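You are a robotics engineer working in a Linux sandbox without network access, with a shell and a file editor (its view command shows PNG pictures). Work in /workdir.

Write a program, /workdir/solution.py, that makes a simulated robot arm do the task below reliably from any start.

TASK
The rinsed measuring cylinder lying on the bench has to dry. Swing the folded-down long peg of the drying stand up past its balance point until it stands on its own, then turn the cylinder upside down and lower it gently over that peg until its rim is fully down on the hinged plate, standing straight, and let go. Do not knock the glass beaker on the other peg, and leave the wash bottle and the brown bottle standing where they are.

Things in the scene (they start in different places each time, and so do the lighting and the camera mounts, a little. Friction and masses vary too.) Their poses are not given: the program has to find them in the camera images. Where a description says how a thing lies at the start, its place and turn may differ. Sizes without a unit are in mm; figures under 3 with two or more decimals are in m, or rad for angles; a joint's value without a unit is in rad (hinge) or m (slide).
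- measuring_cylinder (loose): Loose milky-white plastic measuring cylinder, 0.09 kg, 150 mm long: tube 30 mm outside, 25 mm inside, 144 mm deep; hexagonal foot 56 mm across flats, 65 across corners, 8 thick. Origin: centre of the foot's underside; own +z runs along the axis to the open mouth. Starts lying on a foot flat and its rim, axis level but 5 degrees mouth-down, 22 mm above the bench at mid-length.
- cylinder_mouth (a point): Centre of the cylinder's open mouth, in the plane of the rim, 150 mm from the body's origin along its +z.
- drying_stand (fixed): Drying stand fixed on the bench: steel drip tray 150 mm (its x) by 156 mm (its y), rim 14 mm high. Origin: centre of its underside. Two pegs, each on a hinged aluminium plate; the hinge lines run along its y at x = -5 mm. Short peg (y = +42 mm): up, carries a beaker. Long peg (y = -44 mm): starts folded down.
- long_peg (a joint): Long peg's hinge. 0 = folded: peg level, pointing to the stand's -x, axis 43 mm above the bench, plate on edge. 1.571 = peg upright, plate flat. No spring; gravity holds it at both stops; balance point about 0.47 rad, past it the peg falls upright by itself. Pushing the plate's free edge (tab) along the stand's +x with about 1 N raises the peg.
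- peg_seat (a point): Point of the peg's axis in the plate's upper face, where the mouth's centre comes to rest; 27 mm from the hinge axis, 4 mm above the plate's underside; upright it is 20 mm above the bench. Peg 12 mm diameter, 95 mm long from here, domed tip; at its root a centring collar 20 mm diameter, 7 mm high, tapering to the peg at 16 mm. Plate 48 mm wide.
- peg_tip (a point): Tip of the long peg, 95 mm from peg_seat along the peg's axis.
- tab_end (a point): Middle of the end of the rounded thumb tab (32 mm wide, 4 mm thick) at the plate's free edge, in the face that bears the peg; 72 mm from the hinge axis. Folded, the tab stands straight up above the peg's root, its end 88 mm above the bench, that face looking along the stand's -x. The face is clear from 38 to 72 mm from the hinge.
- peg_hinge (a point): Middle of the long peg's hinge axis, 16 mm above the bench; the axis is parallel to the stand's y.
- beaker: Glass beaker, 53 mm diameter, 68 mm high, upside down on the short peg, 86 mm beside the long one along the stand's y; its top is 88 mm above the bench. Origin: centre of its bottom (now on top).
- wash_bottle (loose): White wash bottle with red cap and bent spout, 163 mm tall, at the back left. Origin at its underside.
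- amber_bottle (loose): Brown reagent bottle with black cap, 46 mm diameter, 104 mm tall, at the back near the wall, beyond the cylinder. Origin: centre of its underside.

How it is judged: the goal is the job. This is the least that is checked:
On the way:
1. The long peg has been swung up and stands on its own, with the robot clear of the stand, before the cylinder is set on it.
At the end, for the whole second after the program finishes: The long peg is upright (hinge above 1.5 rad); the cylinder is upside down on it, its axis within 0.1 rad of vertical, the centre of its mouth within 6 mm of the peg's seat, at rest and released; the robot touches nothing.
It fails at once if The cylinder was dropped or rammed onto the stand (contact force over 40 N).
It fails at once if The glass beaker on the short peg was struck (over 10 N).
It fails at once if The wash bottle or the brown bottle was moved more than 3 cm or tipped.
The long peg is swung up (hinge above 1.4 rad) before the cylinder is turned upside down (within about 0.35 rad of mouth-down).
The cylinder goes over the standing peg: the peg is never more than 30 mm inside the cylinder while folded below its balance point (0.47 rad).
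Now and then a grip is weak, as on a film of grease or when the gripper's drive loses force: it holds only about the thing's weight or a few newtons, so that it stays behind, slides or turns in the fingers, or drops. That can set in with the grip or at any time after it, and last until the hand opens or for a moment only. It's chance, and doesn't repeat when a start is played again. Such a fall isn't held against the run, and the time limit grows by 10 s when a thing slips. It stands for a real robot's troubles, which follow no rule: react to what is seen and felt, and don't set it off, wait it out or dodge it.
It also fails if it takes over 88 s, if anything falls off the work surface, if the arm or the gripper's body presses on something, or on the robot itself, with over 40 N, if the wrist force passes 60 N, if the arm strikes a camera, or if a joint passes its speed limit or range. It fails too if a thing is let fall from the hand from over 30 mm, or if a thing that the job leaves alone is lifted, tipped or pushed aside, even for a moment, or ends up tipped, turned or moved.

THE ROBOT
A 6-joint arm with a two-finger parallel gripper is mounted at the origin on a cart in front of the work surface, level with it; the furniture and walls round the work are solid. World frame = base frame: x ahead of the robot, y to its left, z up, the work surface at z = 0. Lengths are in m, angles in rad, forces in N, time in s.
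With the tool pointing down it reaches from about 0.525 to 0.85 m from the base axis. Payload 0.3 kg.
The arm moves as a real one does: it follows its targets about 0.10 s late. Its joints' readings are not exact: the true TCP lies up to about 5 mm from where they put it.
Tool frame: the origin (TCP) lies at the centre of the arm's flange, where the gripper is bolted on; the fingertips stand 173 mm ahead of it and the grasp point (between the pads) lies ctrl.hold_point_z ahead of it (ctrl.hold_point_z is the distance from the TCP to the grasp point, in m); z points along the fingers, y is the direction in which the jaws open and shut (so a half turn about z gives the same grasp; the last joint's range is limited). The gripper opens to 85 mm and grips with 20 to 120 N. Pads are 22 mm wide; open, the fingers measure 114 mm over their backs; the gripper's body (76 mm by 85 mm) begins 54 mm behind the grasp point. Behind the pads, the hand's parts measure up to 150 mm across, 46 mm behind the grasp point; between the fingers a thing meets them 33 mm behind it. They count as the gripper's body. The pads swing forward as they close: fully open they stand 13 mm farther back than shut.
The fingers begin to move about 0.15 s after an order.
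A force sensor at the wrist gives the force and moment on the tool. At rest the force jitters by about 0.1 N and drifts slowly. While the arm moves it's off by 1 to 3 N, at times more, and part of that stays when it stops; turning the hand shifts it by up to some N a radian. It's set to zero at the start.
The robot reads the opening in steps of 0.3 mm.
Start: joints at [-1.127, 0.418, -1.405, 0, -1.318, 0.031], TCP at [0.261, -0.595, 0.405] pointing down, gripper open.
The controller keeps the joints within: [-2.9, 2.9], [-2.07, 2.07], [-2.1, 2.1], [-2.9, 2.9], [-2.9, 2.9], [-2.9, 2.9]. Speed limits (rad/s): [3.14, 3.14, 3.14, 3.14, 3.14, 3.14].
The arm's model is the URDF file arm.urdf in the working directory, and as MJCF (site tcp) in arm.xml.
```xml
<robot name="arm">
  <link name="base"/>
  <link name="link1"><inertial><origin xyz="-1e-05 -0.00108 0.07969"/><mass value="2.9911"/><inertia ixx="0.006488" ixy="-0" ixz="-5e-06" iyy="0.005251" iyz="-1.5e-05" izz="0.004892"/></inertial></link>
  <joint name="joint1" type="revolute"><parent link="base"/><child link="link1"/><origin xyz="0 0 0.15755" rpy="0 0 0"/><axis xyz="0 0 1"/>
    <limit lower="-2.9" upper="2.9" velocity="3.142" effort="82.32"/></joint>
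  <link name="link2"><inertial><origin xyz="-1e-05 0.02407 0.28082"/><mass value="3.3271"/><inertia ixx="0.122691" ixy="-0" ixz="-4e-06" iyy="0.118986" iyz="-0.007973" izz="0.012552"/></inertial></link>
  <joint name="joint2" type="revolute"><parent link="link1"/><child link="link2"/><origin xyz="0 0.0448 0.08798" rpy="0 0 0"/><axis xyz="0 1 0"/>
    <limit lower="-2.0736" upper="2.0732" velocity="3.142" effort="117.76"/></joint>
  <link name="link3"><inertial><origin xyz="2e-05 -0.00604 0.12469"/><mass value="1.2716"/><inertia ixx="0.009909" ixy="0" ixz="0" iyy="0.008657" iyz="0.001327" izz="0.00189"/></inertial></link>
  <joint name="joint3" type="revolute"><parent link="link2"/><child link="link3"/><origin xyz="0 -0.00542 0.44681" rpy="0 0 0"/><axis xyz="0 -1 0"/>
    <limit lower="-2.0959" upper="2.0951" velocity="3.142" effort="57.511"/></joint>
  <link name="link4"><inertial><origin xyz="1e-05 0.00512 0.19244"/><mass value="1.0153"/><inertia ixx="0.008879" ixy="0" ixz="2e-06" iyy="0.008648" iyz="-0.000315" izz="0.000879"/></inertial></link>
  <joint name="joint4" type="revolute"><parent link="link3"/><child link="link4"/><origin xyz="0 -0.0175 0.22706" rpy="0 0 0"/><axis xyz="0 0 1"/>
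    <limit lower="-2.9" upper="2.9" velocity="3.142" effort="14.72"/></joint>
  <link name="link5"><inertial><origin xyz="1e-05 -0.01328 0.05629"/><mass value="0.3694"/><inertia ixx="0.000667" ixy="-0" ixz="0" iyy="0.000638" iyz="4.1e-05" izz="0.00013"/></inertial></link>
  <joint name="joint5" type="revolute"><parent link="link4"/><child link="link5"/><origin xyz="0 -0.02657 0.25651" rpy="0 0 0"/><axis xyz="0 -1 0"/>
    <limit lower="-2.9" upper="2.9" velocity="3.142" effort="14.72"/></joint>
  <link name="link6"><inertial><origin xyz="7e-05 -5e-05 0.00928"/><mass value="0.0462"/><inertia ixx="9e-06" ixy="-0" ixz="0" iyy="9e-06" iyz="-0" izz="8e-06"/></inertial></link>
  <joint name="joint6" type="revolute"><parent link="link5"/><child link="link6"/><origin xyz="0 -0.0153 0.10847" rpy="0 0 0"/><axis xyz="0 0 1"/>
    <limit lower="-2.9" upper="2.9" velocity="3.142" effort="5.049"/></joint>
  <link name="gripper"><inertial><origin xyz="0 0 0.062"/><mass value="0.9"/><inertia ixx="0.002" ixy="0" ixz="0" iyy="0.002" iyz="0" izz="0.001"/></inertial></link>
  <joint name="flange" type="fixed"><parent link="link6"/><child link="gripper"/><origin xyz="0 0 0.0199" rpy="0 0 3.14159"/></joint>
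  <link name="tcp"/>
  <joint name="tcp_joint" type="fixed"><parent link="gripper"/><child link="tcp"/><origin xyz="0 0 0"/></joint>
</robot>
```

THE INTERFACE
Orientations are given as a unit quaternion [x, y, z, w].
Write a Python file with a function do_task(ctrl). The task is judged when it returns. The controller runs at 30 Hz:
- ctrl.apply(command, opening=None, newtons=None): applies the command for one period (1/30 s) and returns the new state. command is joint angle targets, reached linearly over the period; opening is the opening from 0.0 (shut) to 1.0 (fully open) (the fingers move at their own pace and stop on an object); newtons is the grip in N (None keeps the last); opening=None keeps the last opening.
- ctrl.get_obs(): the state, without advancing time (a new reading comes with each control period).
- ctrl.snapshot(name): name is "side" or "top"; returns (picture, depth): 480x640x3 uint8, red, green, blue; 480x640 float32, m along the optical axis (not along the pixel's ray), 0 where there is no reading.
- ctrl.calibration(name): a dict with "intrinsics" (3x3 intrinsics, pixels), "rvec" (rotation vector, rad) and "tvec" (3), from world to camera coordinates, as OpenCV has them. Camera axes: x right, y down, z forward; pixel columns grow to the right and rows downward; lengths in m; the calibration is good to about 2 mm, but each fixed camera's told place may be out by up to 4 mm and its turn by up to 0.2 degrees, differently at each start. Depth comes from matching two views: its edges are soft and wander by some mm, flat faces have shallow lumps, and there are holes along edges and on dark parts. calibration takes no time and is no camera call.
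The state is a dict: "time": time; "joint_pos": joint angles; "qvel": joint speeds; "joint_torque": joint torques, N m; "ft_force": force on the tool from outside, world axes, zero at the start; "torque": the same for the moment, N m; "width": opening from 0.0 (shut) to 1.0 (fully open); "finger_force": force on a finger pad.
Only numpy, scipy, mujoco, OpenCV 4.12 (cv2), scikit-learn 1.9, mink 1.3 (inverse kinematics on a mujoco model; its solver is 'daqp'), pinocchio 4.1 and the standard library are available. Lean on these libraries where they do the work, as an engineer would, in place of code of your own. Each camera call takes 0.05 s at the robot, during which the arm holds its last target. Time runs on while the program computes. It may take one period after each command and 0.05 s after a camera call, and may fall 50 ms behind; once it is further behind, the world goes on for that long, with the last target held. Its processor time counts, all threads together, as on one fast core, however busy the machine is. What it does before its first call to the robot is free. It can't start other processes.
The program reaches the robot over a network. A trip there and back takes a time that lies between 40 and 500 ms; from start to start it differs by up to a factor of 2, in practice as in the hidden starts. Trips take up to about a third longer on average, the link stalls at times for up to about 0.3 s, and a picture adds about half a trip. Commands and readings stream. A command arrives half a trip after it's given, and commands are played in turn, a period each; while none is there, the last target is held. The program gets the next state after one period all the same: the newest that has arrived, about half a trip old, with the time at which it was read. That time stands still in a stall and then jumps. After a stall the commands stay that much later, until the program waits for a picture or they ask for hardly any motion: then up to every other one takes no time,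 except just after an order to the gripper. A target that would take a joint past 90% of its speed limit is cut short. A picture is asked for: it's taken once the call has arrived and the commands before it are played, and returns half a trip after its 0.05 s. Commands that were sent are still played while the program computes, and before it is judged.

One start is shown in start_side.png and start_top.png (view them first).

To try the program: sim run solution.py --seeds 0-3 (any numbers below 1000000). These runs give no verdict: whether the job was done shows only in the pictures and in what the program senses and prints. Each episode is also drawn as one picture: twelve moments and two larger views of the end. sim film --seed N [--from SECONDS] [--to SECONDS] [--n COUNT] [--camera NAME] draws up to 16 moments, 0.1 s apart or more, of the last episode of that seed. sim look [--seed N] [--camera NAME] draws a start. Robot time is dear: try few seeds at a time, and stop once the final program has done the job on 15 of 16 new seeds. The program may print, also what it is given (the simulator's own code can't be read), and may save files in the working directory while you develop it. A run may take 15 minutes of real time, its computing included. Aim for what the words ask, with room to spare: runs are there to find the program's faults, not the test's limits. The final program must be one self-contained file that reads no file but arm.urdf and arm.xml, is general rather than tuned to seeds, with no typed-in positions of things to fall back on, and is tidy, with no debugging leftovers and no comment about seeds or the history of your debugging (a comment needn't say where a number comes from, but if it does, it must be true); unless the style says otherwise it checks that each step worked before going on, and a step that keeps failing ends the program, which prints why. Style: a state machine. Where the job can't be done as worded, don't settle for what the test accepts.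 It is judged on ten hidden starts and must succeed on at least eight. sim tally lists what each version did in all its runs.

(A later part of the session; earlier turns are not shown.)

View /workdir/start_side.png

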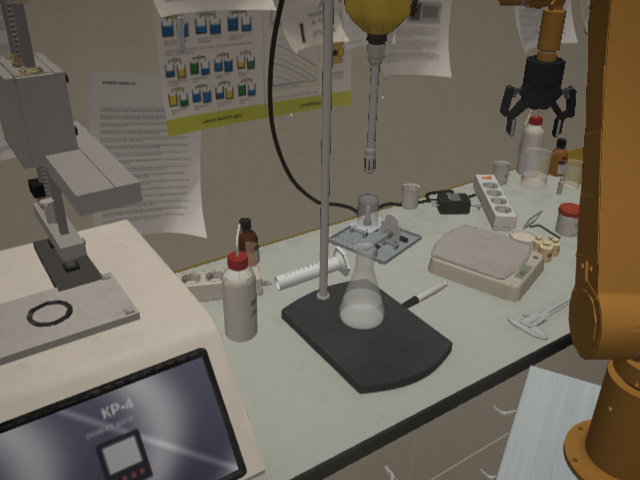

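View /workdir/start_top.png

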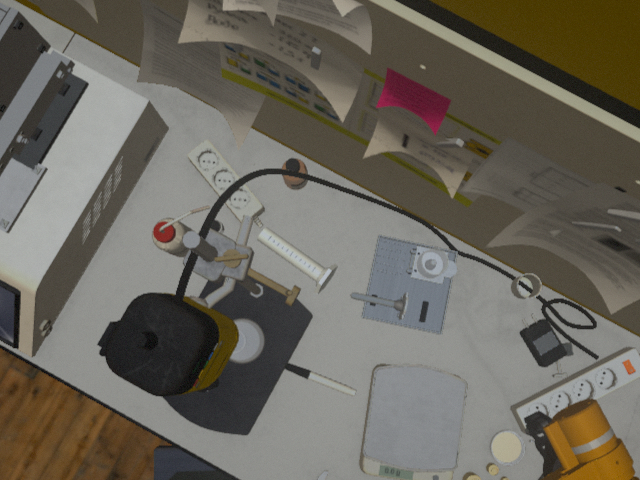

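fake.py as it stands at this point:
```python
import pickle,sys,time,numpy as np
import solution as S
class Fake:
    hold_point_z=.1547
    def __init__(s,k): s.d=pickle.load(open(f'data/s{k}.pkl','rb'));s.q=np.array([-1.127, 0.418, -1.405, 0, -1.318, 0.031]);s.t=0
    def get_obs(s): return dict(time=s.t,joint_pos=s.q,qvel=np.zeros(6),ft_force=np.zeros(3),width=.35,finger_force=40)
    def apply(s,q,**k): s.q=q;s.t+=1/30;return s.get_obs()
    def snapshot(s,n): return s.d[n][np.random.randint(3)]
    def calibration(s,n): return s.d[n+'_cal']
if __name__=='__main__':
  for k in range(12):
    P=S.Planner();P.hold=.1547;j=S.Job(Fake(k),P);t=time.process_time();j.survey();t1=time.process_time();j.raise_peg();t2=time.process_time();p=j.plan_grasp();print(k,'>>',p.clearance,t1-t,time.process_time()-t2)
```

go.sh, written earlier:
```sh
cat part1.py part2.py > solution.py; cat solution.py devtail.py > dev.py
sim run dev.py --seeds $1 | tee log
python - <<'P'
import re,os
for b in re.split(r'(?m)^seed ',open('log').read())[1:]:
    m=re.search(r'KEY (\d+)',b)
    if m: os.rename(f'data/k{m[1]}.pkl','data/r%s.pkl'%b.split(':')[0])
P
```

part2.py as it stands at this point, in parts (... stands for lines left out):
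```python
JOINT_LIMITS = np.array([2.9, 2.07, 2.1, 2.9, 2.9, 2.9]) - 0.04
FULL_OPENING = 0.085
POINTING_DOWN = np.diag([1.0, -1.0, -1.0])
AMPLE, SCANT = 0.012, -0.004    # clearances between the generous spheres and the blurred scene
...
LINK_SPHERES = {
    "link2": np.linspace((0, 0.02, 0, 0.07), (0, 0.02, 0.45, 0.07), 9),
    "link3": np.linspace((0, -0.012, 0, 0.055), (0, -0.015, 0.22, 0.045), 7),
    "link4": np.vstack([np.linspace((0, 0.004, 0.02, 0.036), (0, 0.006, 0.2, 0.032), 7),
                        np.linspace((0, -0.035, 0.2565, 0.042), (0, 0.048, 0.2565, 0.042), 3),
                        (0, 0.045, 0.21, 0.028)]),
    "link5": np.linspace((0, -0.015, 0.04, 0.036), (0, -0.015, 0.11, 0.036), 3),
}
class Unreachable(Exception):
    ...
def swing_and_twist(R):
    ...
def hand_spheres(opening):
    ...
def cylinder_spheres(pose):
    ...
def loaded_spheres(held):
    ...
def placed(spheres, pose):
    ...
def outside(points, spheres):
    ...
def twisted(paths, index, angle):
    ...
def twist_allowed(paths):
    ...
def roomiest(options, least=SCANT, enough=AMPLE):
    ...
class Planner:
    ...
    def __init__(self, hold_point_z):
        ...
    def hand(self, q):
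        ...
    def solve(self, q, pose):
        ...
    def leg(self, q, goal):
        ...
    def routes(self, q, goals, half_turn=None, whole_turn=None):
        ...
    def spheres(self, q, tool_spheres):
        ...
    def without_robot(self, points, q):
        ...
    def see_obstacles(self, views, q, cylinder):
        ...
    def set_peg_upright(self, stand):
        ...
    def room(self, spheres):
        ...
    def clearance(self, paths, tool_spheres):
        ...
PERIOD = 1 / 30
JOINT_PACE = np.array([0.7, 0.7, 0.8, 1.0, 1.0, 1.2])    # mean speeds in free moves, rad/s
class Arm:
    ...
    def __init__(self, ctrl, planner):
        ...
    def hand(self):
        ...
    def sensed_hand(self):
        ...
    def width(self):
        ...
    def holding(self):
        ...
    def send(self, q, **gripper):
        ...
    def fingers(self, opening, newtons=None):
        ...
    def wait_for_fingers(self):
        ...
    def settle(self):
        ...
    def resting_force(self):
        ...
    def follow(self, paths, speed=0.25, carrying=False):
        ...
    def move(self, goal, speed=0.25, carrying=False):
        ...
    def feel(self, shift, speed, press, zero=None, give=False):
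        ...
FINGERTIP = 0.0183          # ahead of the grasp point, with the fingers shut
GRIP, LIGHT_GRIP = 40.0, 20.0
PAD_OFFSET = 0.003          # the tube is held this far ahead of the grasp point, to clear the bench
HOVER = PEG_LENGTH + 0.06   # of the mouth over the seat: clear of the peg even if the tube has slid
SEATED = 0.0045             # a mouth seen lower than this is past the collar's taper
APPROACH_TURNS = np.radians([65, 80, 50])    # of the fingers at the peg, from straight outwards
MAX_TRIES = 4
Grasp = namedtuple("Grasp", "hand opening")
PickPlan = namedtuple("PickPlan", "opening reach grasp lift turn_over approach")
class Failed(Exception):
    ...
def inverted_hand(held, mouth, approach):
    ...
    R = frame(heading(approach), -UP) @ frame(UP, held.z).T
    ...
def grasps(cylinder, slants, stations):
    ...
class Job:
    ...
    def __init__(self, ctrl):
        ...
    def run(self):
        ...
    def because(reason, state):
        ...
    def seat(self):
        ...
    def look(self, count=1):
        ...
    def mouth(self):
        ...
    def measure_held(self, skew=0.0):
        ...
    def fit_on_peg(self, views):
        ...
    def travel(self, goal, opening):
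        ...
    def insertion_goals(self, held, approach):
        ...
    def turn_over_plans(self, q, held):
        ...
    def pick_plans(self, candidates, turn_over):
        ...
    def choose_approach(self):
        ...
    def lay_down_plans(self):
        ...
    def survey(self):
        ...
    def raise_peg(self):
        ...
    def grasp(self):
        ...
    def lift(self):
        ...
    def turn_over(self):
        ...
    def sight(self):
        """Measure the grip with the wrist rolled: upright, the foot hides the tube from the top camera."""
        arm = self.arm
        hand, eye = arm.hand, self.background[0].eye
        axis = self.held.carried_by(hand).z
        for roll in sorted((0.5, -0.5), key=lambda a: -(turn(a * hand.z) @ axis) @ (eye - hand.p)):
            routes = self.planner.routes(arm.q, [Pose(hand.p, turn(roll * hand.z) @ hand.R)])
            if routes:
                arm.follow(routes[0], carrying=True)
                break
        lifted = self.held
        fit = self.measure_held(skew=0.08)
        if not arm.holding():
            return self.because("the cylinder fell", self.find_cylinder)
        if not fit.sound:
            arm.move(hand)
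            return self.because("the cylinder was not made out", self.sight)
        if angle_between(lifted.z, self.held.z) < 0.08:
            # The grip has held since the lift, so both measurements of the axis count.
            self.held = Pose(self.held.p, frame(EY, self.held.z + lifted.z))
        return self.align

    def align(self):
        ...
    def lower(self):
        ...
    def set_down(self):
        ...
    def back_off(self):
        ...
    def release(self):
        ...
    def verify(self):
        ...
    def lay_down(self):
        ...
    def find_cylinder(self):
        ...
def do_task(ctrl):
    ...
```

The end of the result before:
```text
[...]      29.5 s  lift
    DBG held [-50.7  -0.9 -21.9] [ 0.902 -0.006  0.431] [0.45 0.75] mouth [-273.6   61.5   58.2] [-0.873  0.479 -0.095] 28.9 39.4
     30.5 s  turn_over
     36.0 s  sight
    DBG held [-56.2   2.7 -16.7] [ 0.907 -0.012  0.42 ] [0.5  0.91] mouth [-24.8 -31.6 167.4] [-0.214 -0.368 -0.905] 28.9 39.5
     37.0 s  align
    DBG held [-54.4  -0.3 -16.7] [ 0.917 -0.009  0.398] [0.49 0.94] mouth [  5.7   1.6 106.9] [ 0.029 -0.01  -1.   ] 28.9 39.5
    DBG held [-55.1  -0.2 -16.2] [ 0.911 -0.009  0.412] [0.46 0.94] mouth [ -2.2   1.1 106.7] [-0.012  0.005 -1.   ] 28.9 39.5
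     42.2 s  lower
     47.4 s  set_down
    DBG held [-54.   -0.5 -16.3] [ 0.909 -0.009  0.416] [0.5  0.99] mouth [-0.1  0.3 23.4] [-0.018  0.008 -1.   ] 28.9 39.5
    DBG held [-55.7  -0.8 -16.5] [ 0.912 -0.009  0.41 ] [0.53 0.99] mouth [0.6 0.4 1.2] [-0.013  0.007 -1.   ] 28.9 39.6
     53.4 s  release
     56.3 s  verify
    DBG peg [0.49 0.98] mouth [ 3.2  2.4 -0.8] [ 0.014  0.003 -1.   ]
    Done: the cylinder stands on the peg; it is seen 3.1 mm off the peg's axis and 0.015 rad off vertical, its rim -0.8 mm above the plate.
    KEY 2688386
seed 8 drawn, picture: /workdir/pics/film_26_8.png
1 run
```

```bash
cd /workdir; sed -i 's/if angle_between(lifted.z, self.held.z) < 0.08:/if angle_between(lifted.z, self.held.z) < 0.04:/; s/# The grip has held since the lift, so both measurements of the axis count./# The axis agrees with that measured after the lift, so both count./' part2.py; cat part1.py part2.py > solution.py
cat > t14.py <<'E'
from fake import *
import io,contextlib
S.peg_stands=lambda *a:True
for k in (0,2,5,9):
    j=S.Job(Fake(k));P=j.planner
    with contextlib.redirect_stdout(io.StringIO()):
        j.survey();j.raise_peg();j.grasp()
    sg=np.sign(j.held.z[0])
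    for where,q in(('lift',j.plan.turn_over[0][0]),('hover',j.plan.turn_over[-1][-1])):
        out=[]
        for b,s in((25,.056),(0,.02),(-20,.056),(-50,.056),(-50,.1),(45,.056)):
            b=np.radians(b);ax=np.array([sg*np.cos(b),0,np.sin(b)]);j.held=S.Pose(np.array([0,0,.003])-s*ax,S.frame(S.EY,ax));j.arm.q=q
            c,p=S.roomiest(j.lay_down_plans())
            out.append((round(c,3),p and round(float(j.held.carried_by(P.hand(p[-1][-1])).z[2]),2)))
        print(k,where,[(float(a),b) for a,b in out])
    # drops anywhere on the free bench
    j.arm.q=Fake(0).q;res=[]
    for yaw in range(0,360,45):
        j.cylinder=S.lying_pose(*j.rest.world(.06*S.UP)[:2],np.radians(yaw));t=time.time()
        c,p=S.roomiest(j.pick_plans(S.grasps(j.cylinder,(25,15,5),(.056,.07)),True),enough=.008);m='direct'
        if p is None: c,p=S.roomiest(j.pick_plans(S.grasps(j.cylinder,(5,25,-15,-30),(.07,.11)),False));m='move'
        res.append(f'{yaw}:{m} {c:.3f} {time.time()-t:.1f}s')
    j.cylinder=S.Pose(j.rest.world(.03*S.UP)*[1,1,0],np.eye(3));c,p=S.roomiest(j.pick_plans(S.grasps(j.cylinder,(5,25,-15,-30),(.07,.11)),False))
    print(res,'standing',c)
E
OMP_NUM_THREADS=1 python t14.py
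(cat solution.py devtail.py; cat <<'E'
_ca=Job.choose_approach
def ca(self):
    if not hasattr(self,'once'): self.once=1; return None
    return _ca(self)
Job.choose_approach=ca
E
) > dev_fault10.py; sim run dev_fault10.py --seeds 10; rm dev_fault10.py; bash go.sh 11-18
```

```text
0 lift [(0.029, -0.09), (0.03, 0.2), (0.012, 0.52), (0.02, 0.94), (0.004, 0.94), (0.029, -0.28)]
0 hover [(0.029, -0.09), (0.03, 0.2), (0.012, 0.52), (0.02, 0.94), (-inf, None), (0.029, -0.28)]
['0:direct 0.021 0.0s', '45:direct 0.030 0.0s', '90:direct 0.002 0.8s', '135:move -inf 0.3s', '180:move 0.013 0.2s', '225:move 0.030 0.3s', '270:move -inf 0.5s', '315:move -inf 0.4s'] standing 0.03
2 lift [(0.017, -0.09), (0.012, 0.2), (0.017, 0.64), (0.017, 0.94), (-inf, None), (0.015, -0.28)]
2 hover [(0.017, -0.09), (0.012, 0.2), (0.015, 0.64), (0.017, 0.94), (-inf, None), (0.015, -0.28)]
['0:move -inf 0.5s', '45:direct 0.016 0.0s', '90:direct 0.013 0.0s', '135:move -inf 0.5s', '180:move 0.006 0.5s', '225:move 0.015 0.2s', '270:move 0.017 0.2s', '315:move -inf 0.5s'] standing 0.03
5 lift [(0.007, -0.09), (0.016, 0.34), (0.001, 0.64), (-0.002, 0.94), (-inf, None), (0.011, -0.28)]
5 hover [(0.007, -0.09), (0.016, 0.34), (-inf, None), (-inf, None), (-inf, None), (0.011, -0.28)]
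['0:move -inf 0.5s', '45:direct 0.019 0.1s', '90:move -inf 0.5s', '135:move -inf 0.4s', '180:move 0.003 0.4s', '225:move 0.029 0.3s', '270:move -inf 0.6s', '315:move -inf 0.4s'] standing 0.01672122845651753
9 lift [(0.012, -0.09), (0.021, 0.34), (0.005, 0.64), (0.001, 0.94), (-inf, None), (0.017, -0.28)]
9 hover [(0.01, -0.09), (-inf, None), (-0.002, 0.64), (0.001, 0.94), (-inf, None), (0.018, -0.28)]
['0:move -inf 0.5s', '45:direct 0.009 0.1s', '90:move -inf 0.6s', '135:move -inf 0.4s', '180:move -inf 0.4s', '225:move 0.015 0.3s', '270:move -inf 0.6s', '315:move -inf 0.5s'] standing 0.03
seed 10: ran (74.2 s, 7.67 s of it while the program computed)
  peaks (forces smoothed over 0.04 s; joint_speed as a share of its limit): {'wrist_N': 9.7, 'joint_speed': 0.51}
  printed:
      0.0 s  survey
    DBG survey [ 0.57  -0.454  0.   ] 0.59 [-1.2 -2.7  3.7] 0.55 [ 0.573 -0.319  0.029] [ 0.56  0.82 -0.09] [0.43 0.89]
      0.0 s  raise_peg
      9.5 s  grasp
    DBG plan 0.027 [ 0.592 -0.291  0.16 ] 0.066 [ 0.19  0.28 -0.94] [-0.003 -0.     0.055] 0.427003904084291
     14.9 s  lift
    DBG held [-54.3  -2.1 -14.4] [0.927 0.    0.375] [0.39 0.8 ] mouth [-260.3  -41.1   56.6] [-0.999 -0.039 -0.035] 27.8 42.9
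     15.9 s  turn_over
     21.8 s  sight
    DBG held [-58.5   6.9 -17.1] [ 0.909 -0.01   0.418] [0.49 0.89] mouth [-29.5 -31.5 171.5] [-0.242 -0.353 -0.904] 27.8 42.9
     22.8 s  align
             the cylinder has turned too far in the fingers
     22.8 s  lay_down
     31.3 s  find_cylinder
    DBG find 1472 [(array([ 0.663, -0.177,  0.018]), array([-0.53, -0.84,  0.06]), array([0.36, 0.88])), (array([ 0.577, -0.315,  0.029]), array([ 0.52,  0.85, -0.07]), array([0.49, 0.9 ]))]
    DBG peg [0.25 0.39] mouth [ -2.4   6.4 -13.2] [-0.078 -0.128 -0.989]
     35.7 s  grasp
    DBG plan 0.025 [ 0.594 -0.287  0.16 ] 0.066 [ 0.19  0.3  -0.94] [-0.003 -0.     0.055] 0.427003904084291
     43.2 s  lift
    DBG held [ 53.9   2.6 -16.5] [-0.914 -0.013  0.406] [0.4  0.75] mouth [-264.4  -44.1   55.4] [-0.996 -0.07  -0.056] 27.5 43.2
     44.2 s  turn_over
     50.5 s  sight
    DBG held [ 58.7  -5.6 -17.1] [-0.905  0.005  0.425] [0.49 0.89] mouth [-30.2 -30.2 171.2] [-0.251 -0.351 -0.902] 27.5 43.2
     51.5 s  align
    DBG held [ 58.1  -2.9 -17.4] [-0.901 -0.004  0.434] [0.51 0.94] mouth [ -1.2   4.3 108. ] [-0.016  0.012 -1.   ] 27.5 43.1
     55.5 s  lower
     60.9 s  set_down
    DBG held [ 58.6  -2.7 -16.4] [-0.899 -0.004  0.437] [0.49 0.98] mouth [-1.4  0.9 24.2] [-0.021  0.011 -1.   ] 27.5 43.1
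    DBG held [ 59.4  -2.3 -17.4] [-0.899 -0.004  0.439] [0.51 0.98] mouth [0.7 1.1 1.1] [-0.023  0.015 -1.   ] 27.5 43.5
     68.5 s  release
     71.8 s  verify
    DBG peg [0.52 0.99] mouth [3.7 4.6 0. ] [ 0.016  0.013 -1.   ]
    Done: the cylinder stands on the peg; it is seen 4.4 mm off the peg's axis and 0.020 rad off vertical, its rim 0.0 mm above the plate.
    KEY 2780400
seed 10 drawn, picture: /workdir/pics/film_27_10.png
1 run
seed 11: ran (60.76 s, 7.83 s of it while the program computed)
  peaks (forces smoothed over 0.04 s; joint_speed as a share of its limit): {'wrist_N': 15.18, 'joint_speed': 0.45}
  printed:
      0.0 s  survey
    DBG survey [ 0.521 -0.442  0.   ] 0.58 [-13.4  -5.8  -2. ] 0.48 [ 0.538 -0.282  0.029] [ 0.75  0.66 -0.09] [0.43 0.91]
      0.0 s  raise_peg
      9.2 s  grasp
    DBG plan 0.013 [ 0.564 -0.26   0.21 ] 0.066 [ 0.26  0.23 -0.94] [-0.003  0.     0.055] 0.6567935939735071
     14.7 s  lift
    DBG held [-51.1  -7.4 -24.2] [ 0.904 -0.002  0.428] [0.37 0.73] mouth [-282.7  -34.4   57.3] [-0.984  0.149 -0.093] 27.8 40.5
     15.7 s  turn_over
     21.1 s  sight
    DBG held [-49.2  18.6 -20.5] [ 0.899 -0.133  0.418] [0.42 0.92] mouth [-11.8 -38.1 163.6] [-0.087 -0.301 -0.95 ] 27.8 40.5
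     22.1 s  align
    DBG held [-47.8   4.8 -17.9] [ 0.917 -0.133  0.376] [0.49 0.91] mouth [  9.6  10.2 103. ] [ 0.045 -0.015 -0.999] 27.8 40.5
    DBG held [-47.2   4.8 -19.1] [ 0.918 -0.133  0.374] [0.48 0.89] mouth [  1.2  -0.8 107.1] [ 0.002 -0.002 -1.   ] 27.8 40.6
     28.3 s  lower
     34.1 s  set_down
    DBG held [-45.4   4.7 -19.3] [ 0.916 -0.133  0.379] [0.46 0.85] mouth [-9.7 -4.4 23.2] [-0.003  0.    -1.   ] 27.8 39.6
    DBG held [-46.    3.8 -19.4] [ 0.915 -0.133  0.382] [0.45 0.85] mouth [-9.7 -3.9 20.3] [-0.015 -0.007 -1.   ] 27.8 40.5
             the rim is not yet on the plate
     37.5 s  set_down
    DBG held [-47.    4.1 -20.1] [ 0.916 -0.133  0.378] [0.44 0.8 ] mouth [-8.9 -4.2 21.5] [-0.011 -0.008 -1.   ] 27.8 40.5
    DBG held [-45.1   3.7 -18.8] [ 0.916 -0.133  0.379] [0.45 0.81] mouth [-9.5 -4.  19.2] [-0.012 -0.008 -1.   ] 27.8 40.5
             the rim is not yet on the plate
     42.5 s  set_down
    DBG held [-47.1   4.3 -19.4] [ 0.919 -0.133  0.37 ] [0.44 0.88] mouth [-8.3 -4.6 21.3] [-0.003 -0.01  -1.   ] 27.8 40.5
    DBG held [-48.    4.3 -19.8] [ 0.918 -0.133  0.374] [0.44 0.78] mouth [-8.9 -4.4 21.9] [-0.006 -0.008 -1.   ] 27.8 40.6
             the rim is not yet on the plate
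     48.0 s  set_down
    DBG held [-44.6   3.3 -19. ] [ 0.915 -0.133  0.38 ] [0.45 0.83] mouth [-9.3 -3.7 18.4] [-0.013 -0.006 -1.   ] 27.8 40.6
    DBG held [-46.9   3.5 -19.6] [ 0.882 -0.132  0.451] [0.38 0.96] mouth [-21.4  -1.6  10.3] [-0.083  0.023 -0.996] 27.8 40.9
             the rim is not yet on the plate
    Stopped in set_down: still not done after 4 tries.
    KEY 2776416
seed 12: ran (43.24 s, 4.47 s of it while the program computed)
  peaks (forces smoothed over 0.04 s; joint_speed as a share of its limit): {'wrist_N': 5.83, 'joint_speed': 0.44}
  printed:
      0.0 s  survey
    DBG survey [ 0.532 -0.414  0.   ] 0.58 [-3.5 -1.1 -1.1] 0.6 [ 0.563 -0.313  0.029] [ 0.8   0.6  -0.09] [0.48 0.92]
      0.0 s  raise_peg
      9.2 s  grasp
    DBG plan 0.029 [ 0.591 -0.293  0.16 ] 0.066 [ 0.27  0.2  -0.94] [-0.003 -0.     0.055] 0.4345602398411279
     14.3 s  lift
    DBG held [-52.2  -1.7 -20.8] [ 0.906 -0.034  0.422] [0.42 0.77] mouth [-246.1   45.5   56.4] [-0.958  0.275 -0.085] 27.8 40.9
     15.3 s  turn_over
     20.6 s  sight
    DBG held [-55.8   8.1 -17. ] [ 0.908 -0.037  0.418] [0.51 0.91] mouth [-28.3 -30.7 168.4] [-0.23  -0.331 -0.915] 27.8 40.9
     21.6 s  align
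    DBG held [-56.    6.5 -16.5] [ 0.911 -0.036  0.411] [0.49 0.95] mouth [  1.6   1.6 107.3] [ 0.009 -0.004 -1.   ] 27.8 40.9
     25.1 s  lower
     30.9 s  set_down
    DBG held [-55.5   5.5 -15.9] [ 0.908 -0.036  0.417] [0.48 0.96] mouth [-0.6  1.4 24. ] [ 0.003 -0.002 -1.   ] 27.8 40.9
    DBG held [-58.6   5.5 -17.2] [ 0.908 -0.036  0.417] [0.52 0.96] mouth [-0.4  0.2  1. ] [ 0.002 -0.001 -1.   ] 27.8 40.7
     38.2 s  release
     41.0 s  verify
    DBG peg [0.51 0.97] mouth [ 2.8  3.8 -1.4] [ 0.022  0.013 -1.   ]
    Done: the cylinder stands on the peg; it is seen 3.0 mm off the peg's axis and 0.025 rad off vertical, its rim -1.4 mm above the plate.
    KEY 2968284
seed 13: ran (43.24 s, 4.44 s of it while the program computed)
  peaks (forces smoothed over 0.04 s; joint_speed as a share of its limit): {'wrist_N': 5.58, 'joint_speed': 0.51}
  printed:
      0.0 s  survey
    DBG survey [ 0.571 -0.421  0.   ] 0.55 [7.6 3.3 1. ] 0.53 [ 0.49  -0.322  0.029] [ 0.72  0.68 -0.09] [0.4  0.82]
      0.0 s  raise_peg
      9.3 s  grasp
    DBG plan 0.011 [ 0.515 -0.299  0.16 ] 0.054 [ 0.25  0.23 -0.94] [-0.003  0.     0.055] 0.46237552912656776
     14.6 s  lift
    DBG held [ 48.9   1.1 -22.1] [-0.907 -0.004  0.421] [0.4  0.71] mouth [-187.8  -46.1   57.7] [-0.965  0.247 -0.085] 27.8 42.4
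     15.6 s  turn_over
     21.5 s  sight
    DBG held [ 64.1  -4.3 -15.1] [-0.905 -0.001  0.425] [0.49 0.86] mouth [-33.3 -24.8 174.7] [-0.266 -0.347 -0.9  ] 27.8 42.4
     22.8 s  align
    DBG held [ 63.3  -0.5 -13.9] [-0.905 -0.003  0.425] [0.52 0.91] mouth [  1.7   4.2 106.2] [-0.001  0.002 -1.   ] 27.8 42.5
     26.6 s  lower
     31.9 s  set_down
    DBG held [ 63.4   0.2 -14.4] [-0.904 -0.003  0.428] [0.49 0.93] mouth [-0.   0.5 24.5] [-0.005  0.002 -1.   ] 27.8 42.5
    DBG held [ 65.3  -0.1 -14.3] [-0.906 -0.003  0.422] [0.52 0.89] mouth [-0.4  0.4  1.2] [-0.     0.001 -1.   ] 27.8 42.8
     38.2 s  release
     41.0 s  verify
    DBG peg [0.51 0.96] mouth [0.3 0.4 0.5] [-0.    -0.008 -1.   ]
    Done: the cylinder stands on the peg; it is seen 1.1 mm off the peg's axis and 0.008 rad off vertical, its rim 0.5 mm above the plate.
    KEY 2549946
seed 14: ran (45.58 s, 4.22 s of it while the program computed)
  peaks (forces smoothed over 0.04 s; joint_speed as a share of its limit): {'wrist_N': 6.25, 'joint_speed': 0.51}
  printed:
      0.0 s  survey
    DBG survey [ 0.562 -0.444  0.   ] 0.63 [-3.4 -1.4 -0.4] 0.49 [ 0.58  -0.297  0.029] [ 0.58  0.81 -0.09] [0.42 0.91]
      0.0 s  raise_peg
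      9.5 s  grasp
    DBG plan 0.018 [ 0.6   -0.269  0.16 ] 0.066 [ 0.2   0.28 -0.94] [-0.003  0.     0.055] 0.41149256144629276
     15.1 s  lift
    DBG held [ 42.3  -0.9 -12. ] [-0.906  0.007  0.424] [0.38 0.7 ] mouth [-300.1   68.7   50.3] [-0.94   0.329 -0.088] 27.8 43.1
     16.1 s  turn_over
     22.7 s  sight
    DBG held [ 56.   -7.9 -16.7] [-0.908  0.012  0.418] [0.5  0.81] mouth [-40.3 -19.8 169.6] [-0.354 -0.238 -0.905] 27.8 43.2
     23.7 s  align
    DBG held [ 58.   -6.4 -16.9] [-0.904  0.009  0.427] [0.5  0.95] mouth [  0.4   2.9 110.2] [-0.001  0.006 -1.   ] 27.8 43.1
     27.6 s  lower
     33.5 s  set_down
    DBG held [ 58.   -5.7 -16.4] [-0.905  0.009  0.426] [0.5  0.93] mouth [ 0.2  0.7 23.8] [-0.004  0.004 -1.   ] 27.8 43.1
    DBG held [ 58.4  -6.  -16.4] [-0.904  0.009  0.427] [0.49 0.93] mouth [-0.9  0.3 -1.6] [-0.006  0.007 -1.   ] 27.8 43.3
     40.2 s  release
     43.3 s  verify
    DBG peg [0.53 0.95] mouth [ 4.7  2.3 -0.7] [ 0.026  0.008 -1.   ]
    Done: the cylinder stands on the peg; it is seen 3.2 mm off the peg's axis and 0.027 rad off vertical, its rim -0.7 mm above the plate.
    KEY 2553835
seed 15: ran (47.16 s, 4.72 s of it while the program computed)
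  peaks (forces smoothed over 0.04 s; joint_speed as a share of its limit): {'wrist_N': 5.76, 'joint_speed': 0.48}
  printed:
      0.0 s  survey
    DBG survey [ 0.551 -0.452  0.   ] 0.51 [ 0.9 -1.9  3.9] 0.6 [ 0.537 -0.285  0.029] [ 0.82  0.57 -0.09] [0.45 0.9 ]
      0.0 s  raise_peg
      9.2 s  grasp
    DBG plan 0.004 [ 0.565 -0.266  0.16 ] 0.054 [ 0.28  0.19 -0.94] [-0.003 -0.     0.055] 0.4075735449570409
     16.8 s  lift
    DBG held [-50.8  -4.7 -20.7] [ 0.906 -0.001  0.424] [0.42 0.66] mouth [-275.1  -11.7   56.5] [-0.92   0.382 -0.087] 27.8 41.7
     17.8 s  turn_over
     23.2 s  sight
    DBG held [-57.9   6.5 -16.2] [ 0.905 -0.036  0.423] [0.49 0.9 ] mouth [-30.5 -25.5 168.7] [-0.257 -0.311 -0.915] 27.8 41.7
     24.2 s  align
    DBG held [-56.3   2.1 -15.1] [ 0.909 -0.019  0.417] [0.49 0.97] mouth [  3.    3.8 106.2] [ 0.008 -0.003 -1.   ] 27.8 41.7
     28.0 s  lower
     33.5 s  set_down
    DBG held [-57.6   2.1 -15.1] [ 0.908 -0.019  0.418] [0.51 0.95] mouth [-0.6  0.5 25.6] [ 0.005 -0.004 -1.   ] 27.8 41.7
    DBG held [-57.4   2.2 -15.7] [ 0.908 -0.019  0.419] [0.52 0.96] mouth [ 0.4  0.5 -1.2] [ 0.004 -0.    -1.   ] 27.8 41.6
     41.6 s  release
     44.8 s  verify
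    DBG peg [0.54 0.96] mouth [ 1.3  2.5 -1.4] [ 0.009  0.003 -1.   ]
    Done: the cylinder stands on the peg; it is seen 2.3 mm off the peg's axis and 0.010 rad off vertical, its rim -1.4 mm above the plate.
    KEY 2632252
seed 16: ran (45.78 s, 4.73 s of it while the program computed)
  peaks (forces smoothed over 0.04 s; joint_speed as a share of its limit): {'wrist_N': 6.72, 'joint_speed': 0.51}
  printed:
      0.0 s  survey
    DBG survey [ 0.521 -0.425  0.   ] 0.57 [-7.5 -3.4 -0. ] 0.61 [ 0.551 -0.312  0.029] [ 0.76  0.65 -0.09] [0.47 0.88]
      0.0 s  raise_peg
      9.9 s  grasp
    DBG plan 0.016 [ 0.577 -0.29   0.16 ] 0.066 [ 0.26  0.22 -0.94] [-0.003  0.     0.055] 0.4025003785668283
     15.3 s  lift
    DBG held [ 49.5   7.2 -24.6] [-0.901 -0.042  0.431] [0.45 0.77] mouth [-255.3   63.6   57.7] [-0.907  0.41  -0.097] 27.8 43.0
     16.4 s  turn_over
     22.9 s  sight
    DBG held [ 53.6  -3.6 -15.1] [-0.937  0.021  0.348] [0.49 0.87] mouth [-25.5 -33.4 165.7] [-0.244 -0.355 -0.902] 27.5 46.0
     23.9 s  align
    DBG held [ 52.5  -0.3 -14.3] [-0.939  0.021  0.344] [0.5  0.93] mouth [  2.7   3.  105.5] [ 0.006 -0.003 -1.   ] 27.5 46.0
     27.8 s  lower
     32.9 s  set_down
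    DBG held [ 52.3   0.  -13.7] [-0.939  0.021  0.344] [0.5  0.93] mouth [-0.2  0.4 23.6] [ 0.004 -0.004 -1.   ] 27.5 46.0
    DBG held [ 54.1   0.4 -14.5] [-0.938  0.021  0.347] [0.54 0.94] mouth [1.4 1.6 1.4] [ 0.002  0.003 -1.   ] 27.5 46.2
     40.6 s  release
     43.7 s  verify
    DBG peg [0.54 0.96] mouth [ 0.3 -0.4  1.6] [ 0.002 -0.008 -1.   ]
    Done: the cylinder stands on the peg; it is seen 0.3 mm off the peg's axis and 0.008 rad off vertical, its rim 1.6 mm above the plate.
    KEY 2697280
seed 17: ran (46.02 s, 5.14 s of it while the program computed)
  peaks (forces smoothed over 0.04 s; joint_speed as a share of its limit): {'wrist_N': 5.65, 'joint_speed': 0.51}
  printed:
      0.0 s  survey
    DBG survey [ 0.511 -0.463  0.   ] 0.61 [-1.1  1.8 -3.7] 0.51 [ 0.557 -0.36   0.029] [ 0.64  0.76 -0.09] [0.45 0.91]
      0.0 s  raise_peg
      9.7 s  grasp
    DBG plan 0.03 [ 0.579 -0.333  0.16 ] 0.066 [ 0.22  0.26 -0.94] [-0.003  0.     0.055] 0.3459084618453556
     15.1 s  lift
    DBG held [ 51.    6.2 -20.1] [-0.906  0.001  0.423] [0.42 0.78] mouth [-261.6   69.2   54.7] [-0.962  0.258 -0.088] 27.8 40.6
     16.1 s  turn_over
     22.6 s  sight
    DBG held [ 53.3  -9.  -19.3] [-0.905  0.063  0.42 ] [0.46 0.93] mouth [-31.7 -23.2 166. ] [-0.29  -0.243 -0.926] 27.8 40.6
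     23.6 s  align
    DBG held [ 52.   -6.  -18.3] [-0.904  0.063  0.423] [0.49 0.96] mouth [  1.4   3.4 105.7] [-0.001  0.003 -1.   ] 27.8 40.6
     27.5 s  lower
     32.6 s  set_down
    DBG held [ 54.1  -6.6 -18.8] [-0.904  0.063  0.424] [0.49 0.96] mouth [-0.8  0.  26.3] [-0.003  0.003 -1.   ] 27.8 40.6
    DBG held [ 53.5  -6.6 -17.7] [-0.904  0.063  0.423] [0.48 0.96] mouth [ 1.4  2.7 -1. ] [-0.001  0.007 -1.   ] 27.8 40.6
     40.4 s  release
     43.5 s  verify
    DBG peg [0.52 0.98] mouth [ 0.9  0.6 -0.2] [-0.001 -0.002 -1.   ]
    Done: the cylinder stands on the peg; it is seen 1.3 mm off the peg's axis and 0.003 rad off vertical, its rim -0.2 mm above the plate.
    KEY 2591862
seed 18: ran (42.87 s, 3.88 s of it while the program computed)
  peaks (forces smoothed over 0.04 s; joint_speed as a share of its limit): {'wrist_N': 5.92, 'joint_speed': 0.45}
  printed:
      0.0 s  survey
    DBG survey [ 0.536 -0.428  0.   ] 0.64 [ 1.  -0.5  1.7] 0.61 [ 0.599 -0.296  0.029] [ 0.65  0.76 -0.09] [0.44 0.91]
      0.0 s  raise_peg
      9.4 s  grasp
    DBG plan 0.015 [ 0.621 -0.27   0.16 ] 0.066 [ 0.22  0.26 -0.94] [-0.003 -0.     0.055] 0.42974227425486666
     14.9 s  lift
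    DBG held [-51.1  -0.6 -21.1] [ 0.904 -0.015  0.427] [0.44 0.7 ] mouth [-2.907e+02 -1.000e-01  5.510e+01] [-0.995 -0.027 -0.092] 27.5 43.1
     15.9 s  turn_over
     21.5 s  sight
    DBG held [-59.5   7.4 -15.2] [ 0.906 -0.013  0.423] [0.46 0.9 ] mouth [-29.4 -32.1 171.7] [-0.214 -0.366 -0.906] 27.5 43.2
     22.5 s  align
    DBG held [-61.3   5.8 -14.9] [ 0.907 -0.014  0.421] [0.5  0.99] mouth [  0.3   2.1 108.8] [ 0.005 -0.001 -1.   ] 27.5 43.1
     26.0 s  lower
     31.4 s  set_down
    DBG held [-61.1   6.  -14.7] [ 0.908 -0.014  0.418] [0.48 0.95] mouth [ 0.3 -0.4 23.8] [ 0.006 -0.003 -1.   ] 27.5 43.1
    DBG held [-61.8   5.6 -15.3] [ 0.908 -0.014  0.418] [0.51 0.93] mouth [0.2 1.2 0.3] [ 0.006 -0.001 -1.   ] 27.5 43.4
     37.7 s  release
     40.7 s  verify
    DBG peg [0.52 0.94] mouth [-0.7  1.4  0.9] [-0.003 -0.006 -1.   ]
    Done: the cylinder stands on the peg; it is seen 2.0 mm off the peg's axis and 0.007 rad off vertical, its rim 0.9 mm above the plate.
    KEY 2554964
seed 11 drawn, picture: /workdir/pics/film_35_11.png
seed 12 drawn, picture: /workdir/pics/film_35_12.png
seed 13 drawn, picture: /workdir/pics/film_35_13.png
seed 14 drawn, picture: /workdir/pics/film_35_14.png
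seed 15 drawn, picture: /workdir/pics/film_35_15.png
seed 16 drawn, picture: /workdir/pics/film_35_16.png
seed 17 drawn, picture: /workdir/pics/film_35_17.png
seed 18 drawn, picture: /workdir/pics/film_35_18.png
8 run
```

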